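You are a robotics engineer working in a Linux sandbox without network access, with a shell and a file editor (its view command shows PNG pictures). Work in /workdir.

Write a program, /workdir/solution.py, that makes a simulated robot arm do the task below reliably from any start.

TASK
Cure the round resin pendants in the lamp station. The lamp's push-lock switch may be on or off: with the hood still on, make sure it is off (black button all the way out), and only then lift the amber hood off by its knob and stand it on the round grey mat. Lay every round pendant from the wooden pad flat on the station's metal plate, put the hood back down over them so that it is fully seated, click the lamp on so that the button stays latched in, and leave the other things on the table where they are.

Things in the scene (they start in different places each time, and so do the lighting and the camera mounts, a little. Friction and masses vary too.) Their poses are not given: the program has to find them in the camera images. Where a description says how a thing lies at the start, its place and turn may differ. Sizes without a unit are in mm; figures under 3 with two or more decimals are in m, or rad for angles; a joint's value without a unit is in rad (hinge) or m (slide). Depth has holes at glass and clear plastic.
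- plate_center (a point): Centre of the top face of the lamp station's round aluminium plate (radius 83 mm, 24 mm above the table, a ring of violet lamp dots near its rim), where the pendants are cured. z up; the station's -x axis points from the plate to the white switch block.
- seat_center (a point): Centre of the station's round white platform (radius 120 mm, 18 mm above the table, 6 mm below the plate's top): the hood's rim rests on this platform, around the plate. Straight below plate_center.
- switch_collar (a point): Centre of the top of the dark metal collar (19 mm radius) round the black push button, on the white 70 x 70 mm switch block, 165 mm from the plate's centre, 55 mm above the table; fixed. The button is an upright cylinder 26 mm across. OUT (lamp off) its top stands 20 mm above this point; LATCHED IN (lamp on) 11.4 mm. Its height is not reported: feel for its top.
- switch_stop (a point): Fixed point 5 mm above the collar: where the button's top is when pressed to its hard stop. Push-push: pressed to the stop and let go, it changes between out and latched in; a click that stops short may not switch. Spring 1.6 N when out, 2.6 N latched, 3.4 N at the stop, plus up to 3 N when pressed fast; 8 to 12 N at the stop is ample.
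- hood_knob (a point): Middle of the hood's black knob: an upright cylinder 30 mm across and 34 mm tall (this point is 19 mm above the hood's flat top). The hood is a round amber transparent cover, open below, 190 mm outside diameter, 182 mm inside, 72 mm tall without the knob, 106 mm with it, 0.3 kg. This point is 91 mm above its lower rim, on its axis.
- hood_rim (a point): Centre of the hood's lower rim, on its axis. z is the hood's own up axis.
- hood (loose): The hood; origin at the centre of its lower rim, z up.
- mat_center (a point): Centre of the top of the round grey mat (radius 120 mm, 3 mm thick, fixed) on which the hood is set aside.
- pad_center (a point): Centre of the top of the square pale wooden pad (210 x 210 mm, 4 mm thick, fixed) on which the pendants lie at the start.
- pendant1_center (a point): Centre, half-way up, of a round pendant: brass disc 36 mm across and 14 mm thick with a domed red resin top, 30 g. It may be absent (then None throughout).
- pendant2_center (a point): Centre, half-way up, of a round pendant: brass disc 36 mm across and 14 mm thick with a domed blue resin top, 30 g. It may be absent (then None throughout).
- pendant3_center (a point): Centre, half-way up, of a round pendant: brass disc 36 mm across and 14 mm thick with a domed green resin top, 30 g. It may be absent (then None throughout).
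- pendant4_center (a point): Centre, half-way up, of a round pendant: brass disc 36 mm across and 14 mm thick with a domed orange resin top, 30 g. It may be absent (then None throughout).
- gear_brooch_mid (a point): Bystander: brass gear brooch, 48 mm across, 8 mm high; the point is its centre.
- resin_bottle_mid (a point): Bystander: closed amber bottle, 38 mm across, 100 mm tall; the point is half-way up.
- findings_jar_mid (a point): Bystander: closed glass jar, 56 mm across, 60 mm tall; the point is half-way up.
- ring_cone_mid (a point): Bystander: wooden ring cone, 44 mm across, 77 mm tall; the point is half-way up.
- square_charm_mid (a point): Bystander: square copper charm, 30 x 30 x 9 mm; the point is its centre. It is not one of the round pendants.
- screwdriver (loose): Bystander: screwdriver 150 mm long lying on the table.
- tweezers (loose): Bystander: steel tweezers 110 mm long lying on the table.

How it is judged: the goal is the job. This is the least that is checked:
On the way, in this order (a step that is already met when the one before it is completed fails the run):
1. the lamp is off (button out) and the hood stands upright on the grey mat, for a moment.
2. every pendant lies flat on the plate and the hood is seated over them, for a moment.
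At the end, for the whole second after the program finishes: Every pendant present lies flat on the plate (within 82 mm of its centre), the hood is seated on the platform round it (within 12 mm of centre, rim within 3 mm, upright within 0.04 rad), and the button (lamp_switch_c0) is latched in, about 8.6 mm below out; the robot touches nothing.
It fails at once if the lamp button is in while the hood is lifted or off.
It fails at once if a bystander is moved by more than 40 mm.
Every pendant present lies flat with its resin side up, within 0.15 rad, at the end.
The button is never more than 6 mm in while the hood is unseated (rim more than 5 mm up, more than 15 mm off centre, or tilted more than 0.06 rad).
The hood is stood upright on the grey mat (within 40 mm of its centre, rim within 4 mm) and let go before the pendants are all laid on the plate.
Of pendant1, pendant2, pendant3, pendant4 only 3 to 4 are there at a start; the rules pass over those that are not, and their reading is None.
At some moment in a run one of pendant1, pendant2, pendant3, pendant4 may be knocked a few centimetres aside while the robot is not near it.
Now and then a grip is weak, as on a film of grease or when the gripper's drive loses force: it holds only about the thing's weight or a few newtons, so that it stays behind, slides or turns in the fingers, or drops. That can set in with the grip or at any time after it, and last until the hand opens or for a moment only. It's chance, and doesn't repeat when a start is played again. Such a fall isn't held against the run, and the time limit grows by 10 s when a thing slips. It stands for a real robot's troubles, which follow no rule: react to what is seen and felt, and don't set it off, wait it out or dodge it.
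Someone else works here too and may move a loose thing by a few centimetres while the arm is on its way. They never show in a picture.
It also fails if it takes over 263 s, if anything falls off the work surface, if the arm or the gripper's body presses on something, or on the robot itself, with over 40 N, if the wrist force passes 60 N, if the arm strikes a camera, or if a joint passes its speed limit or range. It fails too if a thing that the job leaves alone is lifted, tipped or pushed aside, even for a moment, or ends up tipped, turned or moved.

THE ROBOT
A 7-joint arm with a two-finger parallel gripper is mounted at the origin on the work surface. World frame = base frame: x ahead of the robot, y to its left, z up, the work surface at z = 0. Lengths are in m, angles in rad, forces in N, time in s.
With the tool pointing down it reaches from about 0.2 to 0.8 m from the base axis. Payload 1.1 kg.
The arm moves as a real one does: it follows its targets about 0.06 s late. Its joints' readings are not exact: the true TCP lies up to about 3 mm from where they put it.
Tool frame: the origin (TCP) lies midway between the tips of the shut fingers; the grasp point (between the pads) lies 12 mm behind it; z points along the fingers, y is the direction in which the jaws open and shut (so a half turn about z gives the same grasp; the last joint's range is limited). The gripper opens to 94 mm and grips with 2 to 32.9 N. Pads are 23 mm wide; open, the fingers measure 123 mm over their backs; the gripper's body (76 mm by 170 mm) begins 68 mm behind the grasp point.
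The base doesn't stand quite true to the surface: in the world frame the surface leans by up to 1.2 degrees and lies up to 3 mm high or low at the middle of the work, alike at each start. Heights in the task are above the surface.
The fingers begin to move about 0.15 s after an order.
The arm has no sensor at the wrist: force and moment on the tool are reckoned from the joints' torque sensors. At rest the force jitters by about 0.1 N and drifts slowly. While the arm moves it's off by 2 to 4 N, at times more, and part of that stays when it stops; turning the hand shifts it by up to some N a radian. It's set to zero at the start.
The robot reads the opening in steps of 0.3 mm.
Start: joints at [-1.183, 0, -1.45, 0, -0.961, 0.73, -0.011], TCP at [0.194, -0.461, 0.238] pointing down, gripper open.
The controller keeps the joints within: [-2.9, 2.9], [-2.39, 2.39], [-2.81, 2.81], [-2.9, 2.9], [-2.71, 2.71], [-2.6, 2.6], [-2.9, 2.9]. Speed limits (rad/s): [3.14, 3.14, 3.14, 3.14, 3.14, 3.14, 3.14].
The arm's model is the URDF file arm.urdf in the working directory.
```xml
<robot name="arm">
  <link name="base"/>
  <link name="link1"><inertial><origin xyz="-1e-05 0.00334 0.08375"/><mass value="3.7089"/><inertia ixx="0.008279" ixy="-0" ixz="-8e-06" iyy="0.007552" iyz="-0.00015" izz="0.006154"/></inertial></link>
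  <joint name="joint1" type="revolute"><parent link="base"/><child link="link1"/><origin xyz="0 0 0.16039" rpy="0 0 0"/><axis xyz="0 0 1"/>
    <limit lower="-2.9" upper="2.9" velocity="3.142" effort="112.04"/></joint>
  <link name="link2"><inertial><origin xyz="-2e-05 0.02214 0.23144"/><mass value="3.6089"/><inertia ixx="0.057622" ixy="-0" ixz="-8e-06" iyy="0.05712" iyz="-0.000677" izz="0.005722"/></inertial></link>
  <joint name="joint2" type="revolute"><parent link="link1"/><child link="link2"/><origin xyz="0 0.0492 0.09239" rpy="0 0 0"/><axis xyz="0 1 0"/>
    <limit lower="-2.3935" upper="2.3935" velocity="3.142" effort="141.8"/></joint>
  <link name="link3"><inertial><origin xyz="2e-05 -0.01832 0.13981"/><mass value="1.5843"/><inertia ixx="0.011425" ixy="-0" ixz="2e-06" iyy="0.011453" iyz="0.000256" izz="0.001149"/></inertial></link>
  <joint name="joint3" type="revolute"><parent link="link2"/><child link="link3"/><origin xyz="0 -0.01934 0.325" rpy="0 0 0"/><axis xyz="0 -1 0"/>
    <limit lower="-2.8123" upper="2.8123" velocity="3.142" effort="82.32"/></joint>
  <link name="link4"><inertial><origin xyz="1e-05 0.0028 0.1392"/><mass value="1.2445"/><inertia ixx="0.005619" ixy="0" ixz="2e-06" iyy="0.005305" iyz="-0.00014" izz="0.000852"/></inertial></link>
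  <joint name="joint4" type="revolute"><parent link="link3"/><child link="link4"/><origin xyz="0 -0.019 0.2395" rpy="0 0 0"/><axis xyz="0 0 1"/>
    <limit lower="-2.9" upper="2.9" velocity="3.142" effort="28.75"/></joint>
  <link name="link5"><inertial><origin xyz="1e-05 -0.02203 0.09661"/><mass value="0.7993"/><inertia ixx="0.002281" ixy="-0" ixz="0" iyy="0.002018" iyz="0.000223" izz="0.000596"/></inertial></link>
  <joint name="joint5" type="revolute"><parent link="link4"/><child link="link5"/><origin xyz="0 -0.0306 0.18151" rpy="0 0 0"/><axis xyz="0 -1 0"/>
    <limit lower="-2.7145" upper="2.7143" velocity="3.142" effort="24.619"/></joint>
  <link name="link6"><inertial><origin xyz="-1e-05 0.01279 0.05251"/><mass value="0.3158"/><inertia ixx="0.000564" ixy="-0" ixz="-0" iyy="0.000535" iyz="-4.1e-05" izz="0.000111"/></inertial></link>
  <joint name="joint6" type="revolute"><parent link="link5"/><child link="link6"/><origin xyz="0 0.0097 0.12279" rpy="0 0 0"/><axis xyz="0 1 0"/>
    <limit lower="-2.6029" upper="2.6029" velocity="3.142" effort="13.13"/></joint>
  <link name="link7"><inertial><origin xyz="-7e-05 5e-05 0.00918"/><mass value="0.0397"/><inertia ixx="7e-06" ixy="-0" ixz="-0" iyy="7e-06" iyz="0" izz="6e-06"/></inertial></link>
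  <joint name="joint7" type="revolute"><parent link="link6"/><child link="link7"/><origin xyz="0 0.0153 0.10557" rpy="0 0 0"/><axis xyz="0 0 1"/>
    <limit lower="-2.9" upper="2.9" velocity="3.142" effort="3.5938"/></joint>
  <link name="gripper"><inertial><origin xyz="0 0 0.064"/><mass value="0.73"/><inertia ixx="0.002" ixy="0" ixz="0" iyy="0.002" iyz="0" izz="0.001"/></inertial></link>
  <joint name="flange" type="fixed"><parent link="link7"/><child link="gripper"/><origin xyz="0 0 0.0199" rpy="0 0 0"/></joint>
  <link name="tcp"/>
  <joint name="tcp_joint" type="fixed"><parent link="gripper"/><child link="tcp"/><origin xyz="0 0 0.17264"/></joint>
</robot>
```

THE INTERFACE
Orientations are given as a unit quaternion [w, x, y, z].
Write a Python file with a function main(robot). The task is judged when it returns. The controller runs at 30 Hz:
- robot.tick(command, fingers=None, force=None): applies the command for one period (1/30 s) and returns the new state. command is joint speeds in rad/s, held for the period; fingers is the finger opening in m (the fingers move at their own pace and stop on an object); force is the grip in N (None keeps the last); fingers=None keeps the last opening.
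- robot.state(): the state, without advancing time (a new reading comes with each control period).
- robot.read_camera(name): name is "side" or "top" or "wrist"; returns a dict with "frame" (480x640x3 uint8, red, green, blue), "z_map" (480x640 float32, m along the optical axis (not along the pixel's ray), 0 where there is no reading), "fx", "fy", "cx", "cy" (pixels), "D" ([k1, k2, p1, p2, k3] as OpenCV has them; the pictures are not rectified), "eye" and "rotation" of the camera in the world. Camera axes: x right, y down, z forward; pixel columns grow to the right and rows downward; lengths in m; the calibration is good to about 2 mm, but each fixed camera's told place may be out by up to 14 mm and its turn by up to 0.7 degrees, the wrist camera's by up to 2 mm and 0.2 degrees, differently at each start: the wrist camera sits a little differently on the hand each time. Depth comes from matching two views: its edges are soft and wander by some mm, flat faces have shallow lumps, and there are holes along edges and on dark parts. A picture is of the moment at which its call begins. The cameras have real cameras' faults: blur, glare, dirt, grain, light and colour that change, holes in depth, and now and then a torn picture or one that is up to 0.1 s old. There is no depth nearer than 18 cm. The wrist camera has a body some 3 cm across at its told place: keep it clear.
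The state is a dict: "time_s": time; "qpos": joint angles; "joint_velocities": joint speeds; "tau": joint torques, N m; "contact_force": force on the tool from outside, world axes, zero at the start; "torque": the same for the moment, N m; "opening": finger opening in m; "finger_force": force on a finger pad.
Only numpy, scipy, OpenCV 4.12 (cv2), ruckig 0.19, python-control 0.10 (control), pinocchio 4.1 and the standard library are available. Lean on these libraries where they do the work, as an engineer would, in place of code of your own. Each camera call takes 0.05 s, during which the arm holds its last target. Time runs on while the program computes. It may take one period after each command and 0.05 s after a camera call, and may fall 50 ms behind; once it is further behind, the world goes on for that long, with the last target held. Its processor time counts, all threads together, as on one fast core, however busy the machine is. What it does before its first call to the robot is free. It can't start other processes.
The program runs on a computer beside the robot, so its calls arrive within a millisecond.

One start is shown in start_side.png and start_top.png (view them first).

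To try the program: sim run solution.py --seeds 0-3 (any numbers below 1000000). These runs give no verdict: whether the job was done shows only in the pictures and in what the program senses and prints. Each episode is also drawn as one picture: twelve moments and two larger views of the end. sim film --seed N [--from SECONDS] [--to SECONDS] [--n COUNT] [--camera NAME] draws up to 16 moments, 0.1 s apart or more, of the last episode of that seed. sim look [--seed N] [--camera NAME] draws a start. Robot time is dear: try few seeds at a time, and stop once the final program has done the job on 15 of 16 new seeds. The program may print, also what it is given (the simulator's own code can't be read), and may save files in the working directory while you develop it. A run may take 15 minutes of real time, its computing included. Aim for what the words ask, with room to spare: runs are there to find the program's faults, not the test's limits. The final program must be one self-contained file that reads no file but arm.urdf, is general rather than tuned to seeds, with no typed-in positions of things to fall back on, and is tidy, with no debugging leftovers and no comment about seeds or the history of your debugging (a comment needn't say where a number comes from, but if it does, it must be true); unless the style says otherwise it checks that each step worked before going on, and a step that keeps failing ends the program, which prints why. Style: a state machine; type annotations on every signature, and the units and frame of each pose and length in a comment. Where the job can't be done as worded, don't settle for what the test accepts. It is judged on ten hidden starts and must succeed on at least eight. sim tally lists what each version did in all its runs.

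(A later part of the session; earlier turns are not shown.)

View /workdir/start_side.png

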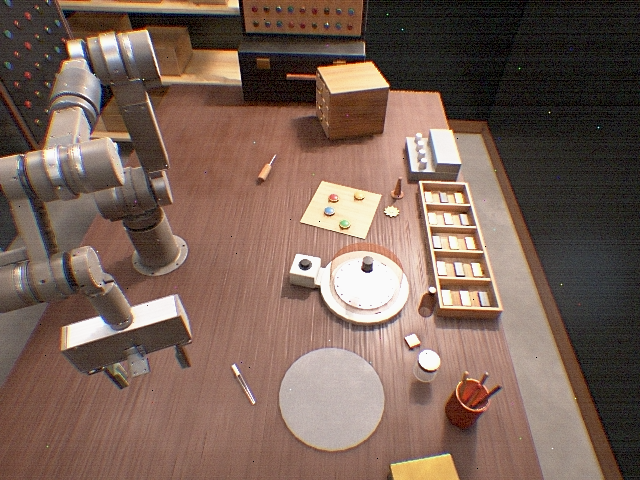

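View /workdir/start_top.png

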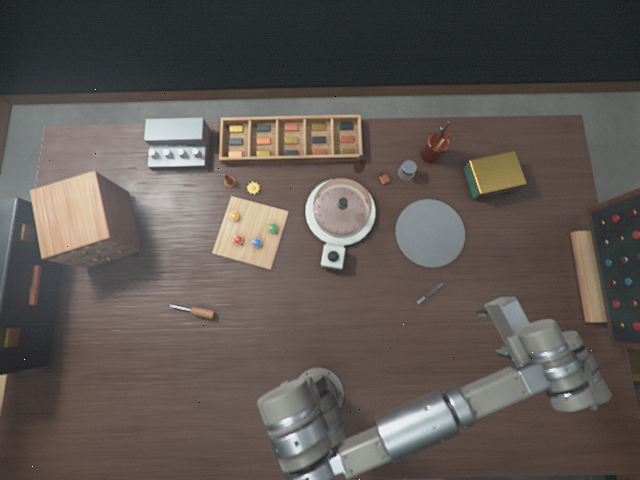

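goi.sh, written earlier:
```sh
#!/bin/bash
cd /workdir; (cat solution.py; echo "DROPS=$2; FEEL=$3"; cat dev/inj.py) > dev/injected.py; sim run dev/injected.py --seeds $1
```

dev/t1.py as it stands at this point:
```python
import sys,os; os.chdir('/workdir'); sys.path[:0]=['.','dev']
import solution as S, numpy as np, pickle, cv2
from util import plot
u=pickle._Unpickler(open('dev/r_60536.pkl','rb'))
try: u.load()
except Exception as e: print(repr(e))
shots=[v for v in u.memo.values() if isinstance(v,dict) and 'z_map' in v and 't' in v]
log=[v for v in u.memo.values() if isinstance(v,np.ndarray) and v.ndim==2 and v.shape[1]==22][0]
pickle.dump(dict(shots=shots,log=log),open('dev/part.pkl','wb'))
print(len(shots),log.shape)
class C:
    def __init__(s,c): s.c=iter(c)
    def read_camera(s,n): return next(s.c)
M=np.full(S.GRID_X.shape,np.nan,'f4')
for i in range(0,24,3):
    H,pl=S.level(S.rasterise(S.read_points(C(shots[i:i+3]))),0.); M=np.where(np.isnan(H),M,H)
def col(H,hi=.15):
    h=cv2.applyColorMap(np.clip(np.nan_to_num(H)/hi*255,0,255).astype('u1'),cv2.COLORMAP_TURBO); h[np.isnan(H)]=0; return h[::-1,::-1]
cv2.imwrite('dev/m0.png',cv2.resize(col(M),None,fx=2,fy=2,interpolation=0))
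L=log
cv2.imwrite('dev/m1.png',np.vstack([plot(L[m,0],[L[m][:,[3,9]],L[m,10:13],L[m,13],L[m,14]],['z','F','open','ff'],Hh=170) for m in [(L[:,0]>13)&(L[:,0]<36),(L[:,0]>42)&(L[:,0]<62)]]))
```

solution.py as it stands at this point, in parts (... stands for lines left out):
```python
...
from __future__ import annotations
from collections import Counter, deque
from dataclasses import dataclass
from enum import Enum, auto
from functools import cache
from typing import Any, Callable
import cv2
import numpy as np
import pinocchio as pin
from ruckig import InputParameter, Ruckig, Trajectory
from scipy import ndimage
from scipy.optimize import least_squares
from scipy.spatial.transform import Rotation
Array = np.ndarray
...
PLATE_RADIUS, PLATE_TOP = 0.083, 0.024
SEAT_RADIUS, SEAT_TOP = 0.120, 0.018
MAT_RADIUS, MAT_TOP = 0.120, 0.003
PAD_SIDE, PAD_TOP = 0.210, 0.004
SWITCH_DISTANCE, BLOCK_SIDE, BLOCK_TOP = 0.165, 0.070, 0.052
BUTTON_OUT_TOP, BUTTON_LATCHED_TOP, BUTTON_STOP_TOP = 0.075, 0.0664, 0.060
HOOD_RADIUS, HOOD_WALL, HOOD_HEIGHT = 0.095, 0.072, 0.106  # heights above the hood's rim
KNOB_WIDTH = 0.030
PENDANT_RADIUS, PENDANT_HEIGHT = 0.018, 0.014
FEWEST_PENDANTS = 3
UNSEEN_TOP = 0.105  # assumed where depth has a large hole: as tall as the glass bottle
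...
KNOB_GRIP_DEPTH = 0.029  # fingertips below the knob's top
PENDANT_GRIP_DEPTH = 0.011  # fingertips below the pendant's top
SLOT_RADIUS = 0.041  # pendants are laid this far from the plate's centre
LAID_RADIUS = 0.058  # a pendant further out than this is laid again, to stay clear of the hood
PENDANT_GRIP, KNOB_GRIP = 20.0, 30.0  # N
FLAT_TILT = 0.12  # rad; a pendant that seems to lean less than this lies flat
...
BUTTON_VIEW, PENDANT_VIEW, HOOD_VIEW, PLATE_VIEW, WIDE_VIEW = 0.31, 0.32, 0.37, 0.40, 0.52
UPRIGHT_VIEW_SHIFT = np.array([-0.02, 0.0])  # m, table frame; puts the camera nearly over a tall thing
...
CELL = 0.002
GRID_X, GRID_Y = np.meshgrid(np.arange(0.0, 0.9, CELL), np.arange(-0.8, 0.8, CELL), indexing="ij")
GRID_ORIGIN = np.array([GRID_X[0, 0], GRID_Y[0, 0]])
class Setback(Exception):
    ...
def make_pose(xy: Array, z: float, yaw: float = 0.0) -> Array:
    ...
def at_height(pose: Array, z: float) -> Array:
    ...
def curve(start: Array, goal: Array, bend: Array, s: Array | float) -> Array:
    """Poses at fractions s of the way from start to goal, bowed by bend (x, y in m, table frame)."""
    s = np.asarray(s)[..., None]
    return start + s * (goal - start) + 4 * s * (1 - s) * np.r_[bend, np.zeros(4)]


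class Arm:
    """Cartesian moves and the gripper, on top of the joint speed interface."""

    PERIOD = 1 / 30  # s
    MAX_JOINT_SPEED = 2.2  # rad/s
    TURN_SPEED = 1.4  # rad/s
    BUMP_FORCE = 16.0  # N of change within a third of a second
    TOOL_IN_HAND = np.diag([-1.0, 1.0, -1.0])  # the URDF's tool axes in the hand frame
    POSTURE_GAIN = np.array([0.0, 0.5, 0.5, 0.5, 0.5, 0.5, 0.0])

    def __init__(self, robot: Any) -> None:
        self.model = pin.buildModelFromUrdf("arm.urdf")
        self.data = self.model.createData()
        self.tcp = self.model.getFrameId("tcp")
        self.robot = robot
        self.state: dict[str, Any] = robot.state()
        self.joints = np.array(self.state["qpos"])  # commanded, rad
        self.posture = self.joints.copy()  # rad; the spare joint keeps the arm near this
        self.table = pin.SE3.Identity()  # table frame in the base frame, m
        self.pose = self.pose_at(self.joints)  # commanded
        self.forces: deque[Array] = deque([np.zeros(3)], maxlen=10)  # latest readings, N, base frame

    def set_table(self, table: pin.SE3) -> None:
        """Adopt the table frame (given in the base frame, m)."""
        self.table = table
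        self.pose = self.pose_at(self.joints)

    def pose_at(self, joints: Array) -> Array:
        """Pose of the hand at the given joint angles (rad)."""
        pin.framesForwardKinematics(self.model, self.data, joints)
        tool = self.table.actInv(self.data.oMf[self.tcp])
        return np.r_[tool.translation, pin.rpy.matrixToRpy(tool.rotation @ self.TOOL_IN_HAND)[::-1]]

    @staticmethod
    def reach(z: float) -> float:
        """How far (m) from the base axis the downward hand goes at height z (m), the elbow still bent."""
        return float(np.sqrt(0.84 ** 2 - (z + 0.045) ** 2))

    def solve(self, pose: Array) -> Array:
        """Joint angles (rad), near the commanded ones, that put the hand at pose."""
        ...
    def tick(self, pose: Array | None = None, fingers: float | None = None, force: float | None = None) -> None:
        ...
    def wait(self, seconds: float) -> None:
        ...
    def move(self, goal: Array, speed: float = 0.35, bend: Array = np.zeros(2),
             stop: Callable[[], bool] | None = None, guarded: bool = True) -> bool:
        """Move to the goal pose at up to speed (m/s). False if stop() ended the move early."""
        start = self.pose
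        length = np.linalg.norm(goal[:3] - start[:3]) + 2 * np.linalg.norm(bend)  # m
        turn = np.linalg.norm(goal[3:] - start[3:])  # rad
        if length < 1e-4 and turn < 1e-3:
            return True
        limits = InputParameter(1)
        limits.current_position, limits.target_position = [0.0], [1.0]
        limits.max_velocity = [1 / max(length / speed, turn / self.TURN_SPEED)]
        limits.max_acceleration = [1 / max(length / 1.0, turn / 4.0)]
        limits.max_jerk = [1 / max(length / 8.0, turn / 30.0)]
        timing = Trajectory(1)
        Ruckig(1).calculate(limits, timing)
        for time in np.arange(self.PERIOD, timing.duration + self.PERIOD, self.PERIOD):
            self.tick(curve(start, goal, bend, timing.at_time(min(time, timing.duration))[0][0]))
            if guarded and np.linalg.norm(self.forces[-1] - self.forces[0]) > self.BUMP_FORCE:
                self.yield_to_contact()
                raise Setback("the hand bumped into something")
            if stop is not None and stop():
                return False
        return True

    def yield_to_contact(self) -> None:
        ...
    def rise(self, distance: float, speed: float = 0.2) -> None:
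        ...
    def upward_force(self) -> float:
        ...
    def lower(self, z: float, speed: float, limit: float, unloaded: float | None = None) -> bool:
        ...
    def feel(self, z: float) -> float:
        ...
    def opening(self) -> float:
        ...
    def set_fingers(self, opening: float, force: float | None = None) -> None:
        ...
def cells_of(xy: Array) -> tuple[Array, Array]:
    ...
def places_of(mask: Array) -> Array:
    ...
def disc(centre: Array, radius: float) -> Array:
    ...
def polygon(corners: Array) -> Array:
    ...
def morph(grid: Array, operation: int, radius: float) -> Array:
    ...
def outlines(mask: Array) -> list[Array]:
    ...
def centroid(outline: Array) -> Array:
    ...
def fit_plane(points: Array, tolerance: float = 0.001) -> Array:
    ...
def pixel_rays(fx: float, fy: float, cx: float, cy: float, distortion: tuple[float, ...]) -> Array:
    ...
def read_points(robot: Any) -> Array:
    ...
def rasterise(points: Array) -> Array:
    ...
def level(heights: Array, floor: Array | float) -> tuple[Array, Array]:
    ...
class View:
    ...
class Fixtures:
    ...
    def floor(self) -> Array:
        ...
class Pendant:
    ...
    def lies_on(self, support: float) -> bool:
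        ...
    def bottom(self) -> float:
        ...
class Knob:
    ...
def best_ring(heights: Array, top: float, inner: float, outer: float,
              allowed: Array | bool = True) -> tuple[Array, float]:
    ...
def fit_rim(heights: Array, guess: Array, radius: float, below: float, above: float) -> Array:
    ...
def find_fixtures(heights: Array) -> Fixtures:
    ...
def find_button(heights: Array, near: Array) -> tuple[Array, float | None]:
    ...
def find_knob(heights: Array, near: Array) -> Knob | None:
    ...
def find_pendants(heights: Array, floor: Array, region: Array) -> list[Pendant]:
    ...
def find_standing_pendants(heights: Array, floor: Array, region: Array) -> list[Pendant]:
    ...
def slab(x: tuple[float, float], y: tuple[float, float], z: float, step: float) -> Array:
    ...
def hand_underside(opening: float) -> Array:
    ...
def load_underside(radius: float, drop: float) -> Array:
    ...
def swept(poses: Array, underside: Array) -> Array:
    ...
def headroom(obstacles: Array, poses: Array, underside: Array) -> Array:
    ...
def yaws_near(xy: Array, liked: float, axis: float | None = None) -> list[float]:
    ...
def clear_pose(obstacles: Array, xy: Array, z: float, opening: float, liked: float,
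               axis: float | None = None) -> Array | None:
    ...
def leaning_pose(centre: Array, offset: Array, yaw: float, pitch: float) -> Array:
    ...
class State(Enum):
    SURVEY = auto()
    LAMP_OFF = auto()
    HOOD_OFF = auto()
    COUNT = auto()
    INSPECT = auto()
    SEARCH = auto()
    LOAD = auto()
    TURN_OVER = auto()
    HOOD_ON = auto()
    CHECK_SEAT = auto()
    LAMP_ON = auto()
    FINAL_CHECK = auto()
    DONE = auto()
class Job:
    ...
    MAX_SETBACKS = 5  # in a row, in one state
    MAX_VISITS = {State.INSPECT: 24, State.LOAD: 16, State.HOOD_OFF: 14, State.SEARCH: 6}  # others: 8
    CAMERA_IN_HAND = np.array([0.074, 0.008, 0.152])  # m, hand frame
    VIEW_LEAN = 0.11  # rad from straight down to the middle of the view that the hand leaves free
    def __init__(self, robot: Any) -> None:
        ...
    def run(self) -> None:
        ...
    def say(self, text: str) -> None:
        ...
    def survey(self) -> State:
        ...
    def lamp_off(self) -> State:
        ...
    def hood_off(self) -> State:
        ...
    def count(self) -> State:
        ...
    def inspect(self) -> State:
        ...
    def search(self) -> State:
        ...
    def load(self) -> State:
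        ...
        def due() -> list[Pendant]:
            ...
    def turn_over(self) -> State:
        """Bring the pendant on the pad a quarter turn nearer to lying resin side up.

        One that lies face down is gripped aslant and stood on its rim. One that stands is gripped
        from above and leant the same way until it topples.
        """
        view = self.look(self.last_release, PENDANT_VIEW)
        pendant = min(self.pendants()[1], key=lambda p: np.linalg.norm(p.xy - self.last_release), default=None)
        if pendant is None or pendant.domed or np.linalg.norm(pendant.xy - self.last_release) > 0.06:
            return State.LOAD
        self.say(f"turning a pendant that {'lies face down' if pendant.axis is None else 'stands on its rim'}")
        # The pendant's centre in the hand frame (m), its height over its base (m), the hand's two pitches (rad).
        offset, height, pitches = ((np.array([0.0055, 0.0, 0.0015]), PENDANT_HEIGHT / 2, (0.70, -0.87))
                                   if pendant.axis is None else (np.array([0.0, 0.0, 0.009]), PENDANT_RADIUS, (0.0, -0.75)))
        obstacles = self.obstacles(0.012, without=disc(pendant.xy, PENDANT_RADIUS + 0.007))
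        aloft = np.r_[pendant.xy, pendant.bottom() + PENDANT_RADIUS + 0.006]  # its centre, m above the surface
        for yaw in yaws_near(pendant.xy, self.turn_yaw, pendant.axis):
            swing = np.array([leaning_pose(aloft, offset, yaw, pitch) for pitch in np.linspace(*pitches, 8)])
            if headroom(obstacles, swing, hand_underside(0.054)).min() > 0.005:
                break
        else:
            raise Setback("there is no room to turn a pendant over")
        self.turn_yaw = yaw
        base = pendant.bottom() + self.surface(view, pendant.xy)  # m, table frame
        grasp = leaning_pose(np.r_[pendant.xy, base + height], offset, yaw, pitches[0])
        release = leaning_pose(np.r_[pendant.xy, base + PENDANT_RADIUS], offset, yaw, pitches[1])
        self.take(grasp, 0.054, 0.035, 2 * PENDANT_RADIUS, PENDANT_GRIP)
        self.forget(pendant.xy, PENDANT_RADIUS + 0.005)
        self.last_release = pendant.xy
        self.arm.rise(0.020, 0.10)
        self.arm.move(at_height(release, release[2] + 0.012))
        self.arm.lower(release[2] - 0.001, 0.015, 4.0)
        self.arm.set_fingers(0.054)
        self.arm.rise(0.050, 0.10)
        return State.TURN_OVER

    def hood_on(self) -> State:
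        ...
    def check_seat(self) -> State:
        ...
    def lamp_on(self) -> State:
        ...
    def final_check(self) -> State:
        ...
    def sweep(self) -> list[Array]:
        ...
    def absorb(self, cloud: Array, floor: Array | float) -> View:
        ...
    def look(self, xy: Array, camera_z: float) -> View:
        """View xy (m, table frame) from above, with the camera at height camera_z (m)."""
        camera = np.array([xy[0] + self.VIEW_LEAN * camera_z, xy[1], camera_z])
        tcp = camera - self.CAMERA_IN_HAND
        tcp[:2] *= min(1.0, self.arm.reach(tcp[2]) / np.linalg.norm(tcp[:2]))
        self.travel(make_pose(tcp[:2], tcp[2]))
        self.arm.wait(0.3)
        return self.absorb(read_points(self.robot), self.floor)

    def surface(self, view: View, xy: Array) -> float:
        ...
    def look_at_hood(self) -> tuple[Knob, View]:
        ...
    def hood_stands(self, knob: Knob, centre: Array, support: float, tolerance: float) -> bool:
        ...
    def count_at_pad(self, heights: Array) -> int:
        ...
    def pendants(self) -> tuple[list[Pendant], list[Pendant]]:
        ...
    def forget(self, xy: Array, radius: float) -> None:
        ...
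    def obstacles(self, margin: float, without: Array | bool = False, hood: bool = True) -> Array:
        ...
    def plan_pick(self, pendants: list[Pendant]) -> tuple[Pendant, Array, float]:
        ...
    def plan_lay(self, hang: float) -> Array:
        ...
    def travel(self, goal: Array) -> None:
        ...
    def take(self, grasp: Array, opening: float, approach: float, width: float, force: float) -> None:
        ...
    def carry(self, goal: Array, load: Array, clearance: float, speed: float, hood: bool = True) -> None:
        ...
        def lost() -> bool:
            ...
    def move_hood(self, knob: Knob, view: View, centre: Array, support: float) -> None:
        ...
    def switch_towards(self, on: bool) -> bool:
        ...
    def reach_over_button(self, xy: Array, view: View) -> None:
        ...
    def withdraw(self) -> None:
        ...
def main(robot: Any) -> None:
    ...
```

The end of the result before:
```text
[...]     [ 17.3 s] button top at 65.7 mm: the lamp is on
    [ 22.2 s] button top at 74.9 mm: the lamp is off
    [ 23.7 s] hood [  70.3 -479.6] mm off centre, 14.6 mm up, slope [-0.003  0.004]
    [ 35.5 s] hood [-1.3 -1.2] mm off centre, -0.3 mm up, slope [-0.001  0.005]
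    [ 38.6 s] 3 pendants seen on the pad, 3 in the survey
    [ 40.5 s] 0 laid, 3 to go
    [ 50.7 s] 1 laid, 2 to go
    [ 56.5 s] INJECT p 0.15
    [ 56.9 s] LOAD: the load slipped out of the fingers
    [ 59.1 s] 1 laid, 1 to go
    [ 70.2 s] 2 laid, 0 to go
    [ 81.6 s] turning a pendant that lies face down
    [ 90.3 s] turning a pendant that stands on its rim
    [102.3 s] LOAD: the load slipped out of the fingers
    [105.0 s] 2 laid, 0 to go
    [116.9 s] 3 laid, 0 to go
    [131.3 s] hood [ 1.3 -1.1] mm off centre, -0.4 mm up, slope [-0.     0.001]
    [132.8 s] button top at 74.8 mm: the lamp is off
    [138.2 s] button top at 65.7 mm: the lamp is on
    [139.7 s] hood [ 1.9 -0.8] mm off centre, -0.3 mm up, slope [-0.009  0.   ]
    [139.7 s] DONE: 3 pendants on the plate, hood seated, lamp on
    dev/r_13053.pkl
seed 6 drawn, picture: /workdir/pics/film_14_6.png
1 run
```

```bash
cd /workdir; sim film --seed 6 --from 81 --to 98 --n 16 --camera side; python3 - <<'E'
exec(open('dev/rp.py').read())
o=load(13053); L=o['log']; v=np.abs(np.diff(L[:,15:22],axis=0))/np.diff(L[:,0])[:,None]
np.set_printoptions(suppress=True,linewidth=200)
for i in np.flatnonzero(v.max(1)>1.7)[::3]: print(L[i,0].round(1),L[i,1:7].round(2),v[i].round(1),L[i,15:22].round(2))
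cv2.imwrite('dev/m1.png',np.vstack([trace(o,81,98),trace(o,99,104)]))
E
```

View /workdir/pics/part_3_6.png

View /workdir/dev/m1.png

```text
picture: /workdir/pics/part_3_6.png
86.1 [ 0.44 -0.31  0.03  0.   -0.36  0.  ] [0.9 0.7 1.1 1.6 0.2 0.8 1.8] [-0.76  0.05 -1.87  0.22 -0.73  0.29 -0.88]
86.2 [ 0.44 -0.31  0.03  0.   -0.5   0.  ] [0.9 0.5 1.  1.9 0.2 0.5 2.2] [-0.85 -0.01 -1.98  0.4  -0.7   0.22 -1.08]
86.3 [ 0.44 -0.31  0.03  0.   -0.64  0.  ] [0.9 0.2 0.8 1.9 0.1 0.2 2.2] [-0.94 -0.05 -2.07  0.59 -0.69  0.17 -1.29]
86.4 [ 0.44 -0.31  0.03  0.   -0.75  0.  ] [0.8 0.  0.7 1.8 0.  0.  2.2] [-1.03 -0.06 -2.15  0.77 -0.69  0.16 -1.51]
86.5 [ 0.44 -0.31  0.03  0.   -0.83  0.  ] [0.8 0.1 0.6 1.7 0.1 0.  2.1] [-1.11 -0.06 -2.21  0.95 -0.69  0.16 -1.73]
89.2 [ 0.43 -0.31  0.08  0.   -0.72  0.  ] [0.6 0.3 0.7 1.7 0.1 0.1 2. ] [-1.13 -0.16 -2.2   0.87 -0.74  0.19 -1.59]
89.4 [ 0.43 -0.31  0.1   0.   -0.6   0.  ] [0.8 0.  1.  1.9 0.2 0.4 2.2] [-1.06 -0.18 -2.12  0.69 -0.76  0.21 -1.38]
89.4 [ 0.42 -0.32  0.11  0.   -0.46  0.  ] [1.  0.2 1.3 2.  0.3 0.8 2.2] [-0.98 -0.18 -2.02  0.5  -0.78  0.26 -1.16]
94.2 [ 0.44 -0.31  0.03  0.01 -0.36  0.  ] [0.8 0.7 1.1 1.6 0.2 0.8 1.8] [-0.77  0.06 -1.86  0.22 -0.72  0.29 -0.89]
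94.3 [ 0.44 -0.31  0.03  0.01 -0.5   0.  ] [0.9 0.5 1.  1.9 0.2 0.5 2.2] [-0.86  0.   -1.97  0.4  -0.7   0.22 -1.08]
94.4 [ 0.44 -0.31  0.03  0.01 -0.62  0.  ] [0.8 0.2 0.8 1.9 0.1 0.2 2.2] [-0.95 -0.04 -2.06  0.59 -0.69  0.18 -1.3 ]
97.3 [ 0.43 -0.32  0.08  0.   -0.6   0.  ] [0.6 0.1 0.7 1.6 0.2 0.3 1.8] [-1.04 -0.14 -2.11  0.68 -0.74  0.21 -1.37]
97.4 [ 0.42 -0.32  0.1   0.   -0.48  0.  ] [0.8 0.  1.1 1.8 0.3 0.7 2. ] [-0.97 -0.15 -2.02  0.51 -0.76  0.25 -1.18]
```

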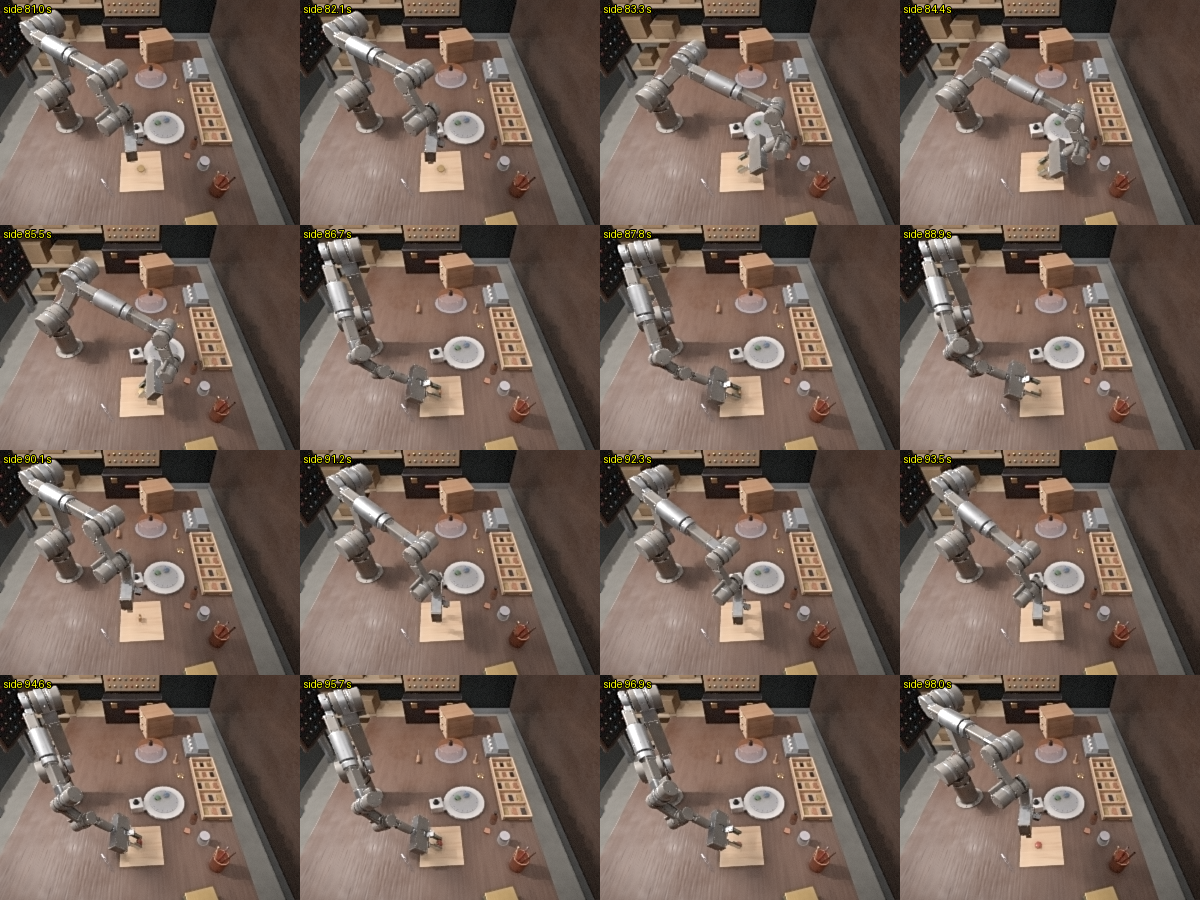

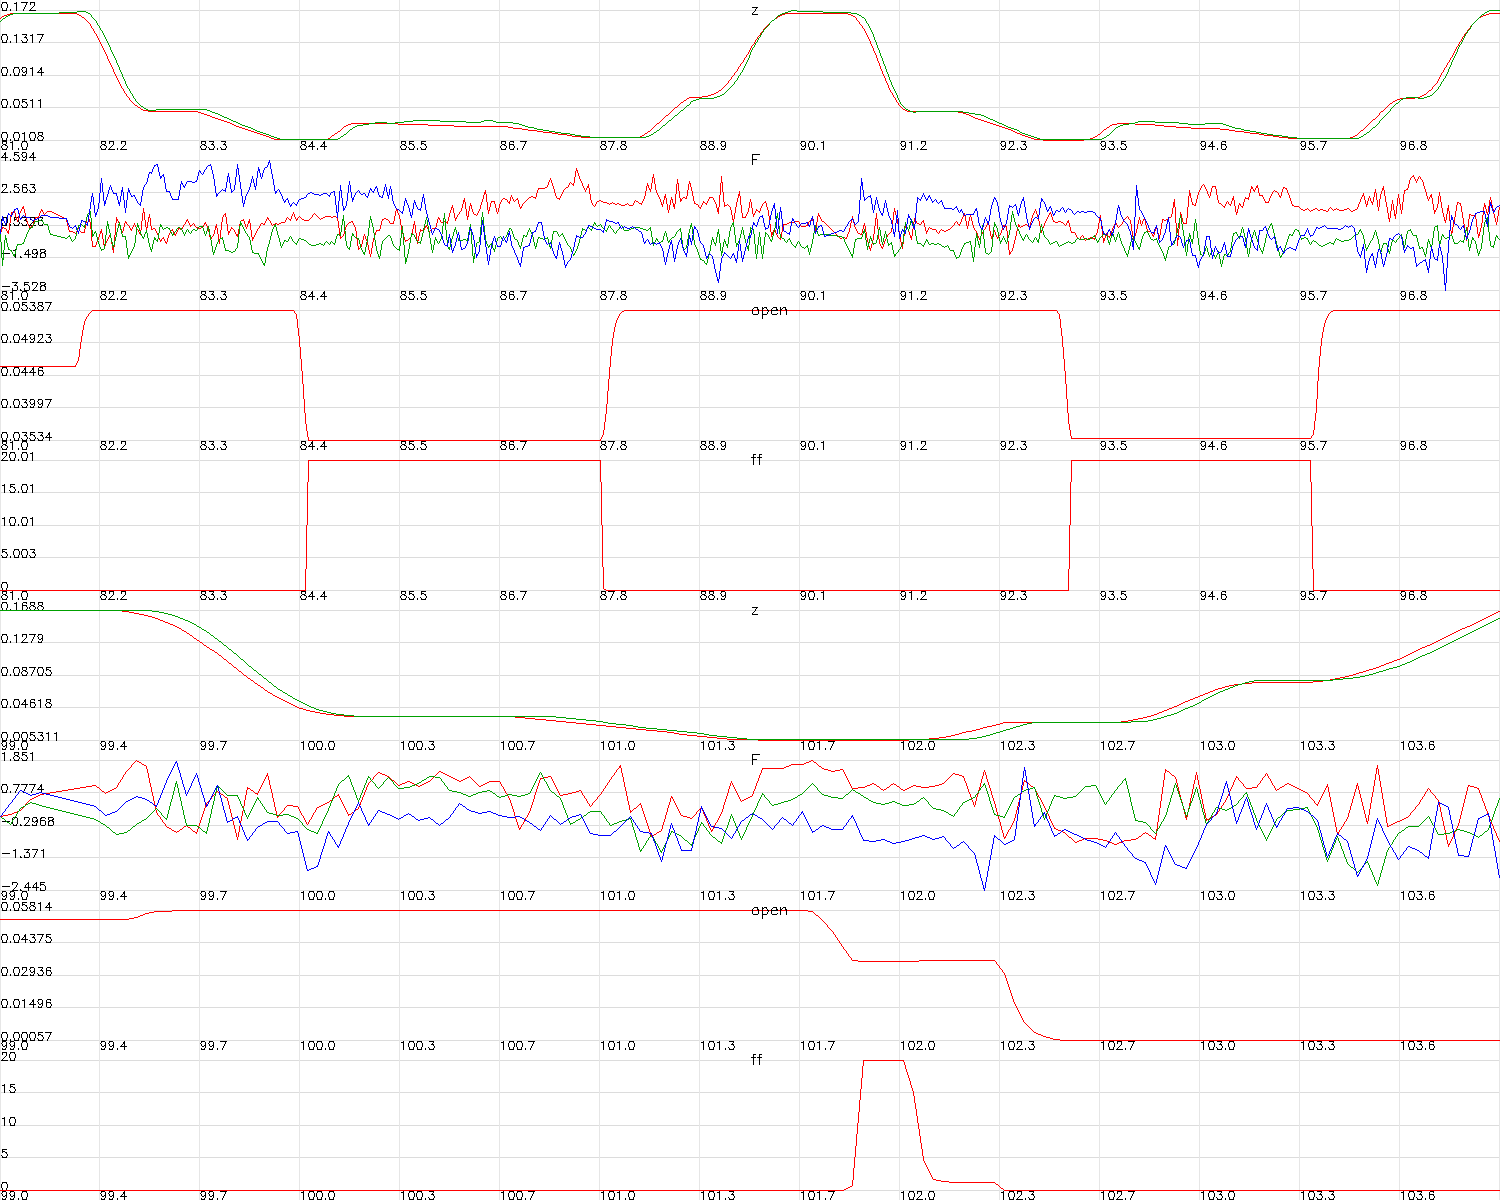

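```bash
cd /workdir; python3 - <<'E'
s=open('solution.py').read()
def rep(a,b):
    global s
    assert s.count(a)==1,(s.count(a),a); s=s.replace(a,b)
rep('''        turn = np.linalg.norm(goal[3:] - start[3:])  # rad
''','''        turn = np.linalg.norm((goal[3:] - start[3:]) * [1, 2, 2])  # rad; leaning works the joints harder than yaw
''')
a=s.index('    @staticmethod\n    def reach'); b=s.index('    def solve')
s=s[:a]+'''    def reaches(self, pose: Array) -> bool:
        """Whether the hand gets to the pose with the elbow still bent."""
        wrist = pose[:3] + pin.rpy.rpyToMatrix(*pose[:2:-1]) @ self.WRIST_IN_HAND
        return bool(np.linalg.norm(wrist - self.SHOULDER) < self.MAX_STRETCH)

'''+s[b:]
rep('''    POSTURE_GAIN =''','''    SHOULDER = np.array([0.0, 0.0, 0.253])  # m, base frame (near enough the table frame's)
    WRIST_IN_HAND = np.array([0.0, 0.0, 0.298])  # m, hand frame
    MAX_STRETCH = 0.84  # m from shoulder to wrist
    POSTURE_GAIN =''')
rep('''        tcp[:2] *= min(1.0, self.arm.reach(tcp[2]) / np.linalg.norm(tcp[:2]))
        self.travel(make_pose(tcp[:2], tcp[2]))
''','''        pose = make_pose(tcp[:2], tcp[2])
        while not self.arm.reaches(pose):
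            pose[:2] *= 0.99
        self.travel(pose)
''')
rep('''            if headroom(obstacles, swing, hand_underside(0.054)).min() > 0.005:
''','''            if all(map(self.arm.reaches, swing)) and headroom(obstacles, swing, hand_underside(0.054)).min() > 0.005:
''')
open('solution.py','w').write(s)
E
pyflakes solution.py; dev/goi.sh 7 "[]" "False; RIM=.079"
```

```text
seed 7: ran (150.98 s, 1.25 s of it while the program computed)
  peaks (forces smoothed over 0.04 s; joint_speed as a share of its limit): {'wrist_N': 11.88, 'joint_speed': 0.52}; upsets: ['pendant2 knocked at 29.2 s']
  printed:
    [ 10.7 s] station [0.578 0.141], switch [0.414 0.117], mat [0.411 0.437], pad [ 0.492 -0.21 ]
    [ 15.7 s] button top at 74.9 mm: the lamp is off
    [ 16.9 s] hood [ 168.5 -299.5] mm off centre, 15.3 mm up, slope [ 0.001 -0.005]
    [ 27.7 s] hood [-1.1 -0.1] mm off centre, 0.2 mm up, slope [ 0.001 -0.003]
    [ 30.6 s] 3 pendants seen on the pad, 4 in the survey
    [ 32.6 s] 0 laid, 3 to go
    [ 43.3 s] 1 laid, 2 to go
    [ 54.5 s] 2 laid, 1 to go
    [ 65.9 s] 3 laid, 0 to go
    [ 82.5 s] 3 laid, 1 to go
    [ 93.0 s] 4 laid, 0 to go
    [105.3 s] hood [2.8 1. ] mm off centre, 7.0 mm up, slope [ 0.071 -0.03 ]
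    [106.0 s] hood [ 169.8 -297.2] mm off centre, 22.0 mm up, slope [ 0.069 -0.025]
    [117.2 s] hood [-1.2  0.8] mm off centre, 0.2 mm up, slope [ 0.007 -0.   ]
    [119.1 s] 3 laid, 1 to go
    [127.5 s] 4 laid, 0 to go
    [140.7 s] hood [ 1.6 -0.4] mm off centre, 0.3 mm up, slope [0.001 0.001]
    [142.2 s] button top at 75.0 mm: the lamp is off
    [147.8 s] button top at 65.8 mm: the lamp is on
    [149.2 s] hood [ 1.9 -0.9] mm off centre, 0.3 mm up, slope [ 0.001 -0.002]
    [149.2 s] DONE: 4 pendants on the plate, hood seated, lamp on
    dev/r_12899.pkl
seed 7 drawn, picture: /workdir/pics/film_15_7.png
1 run
```

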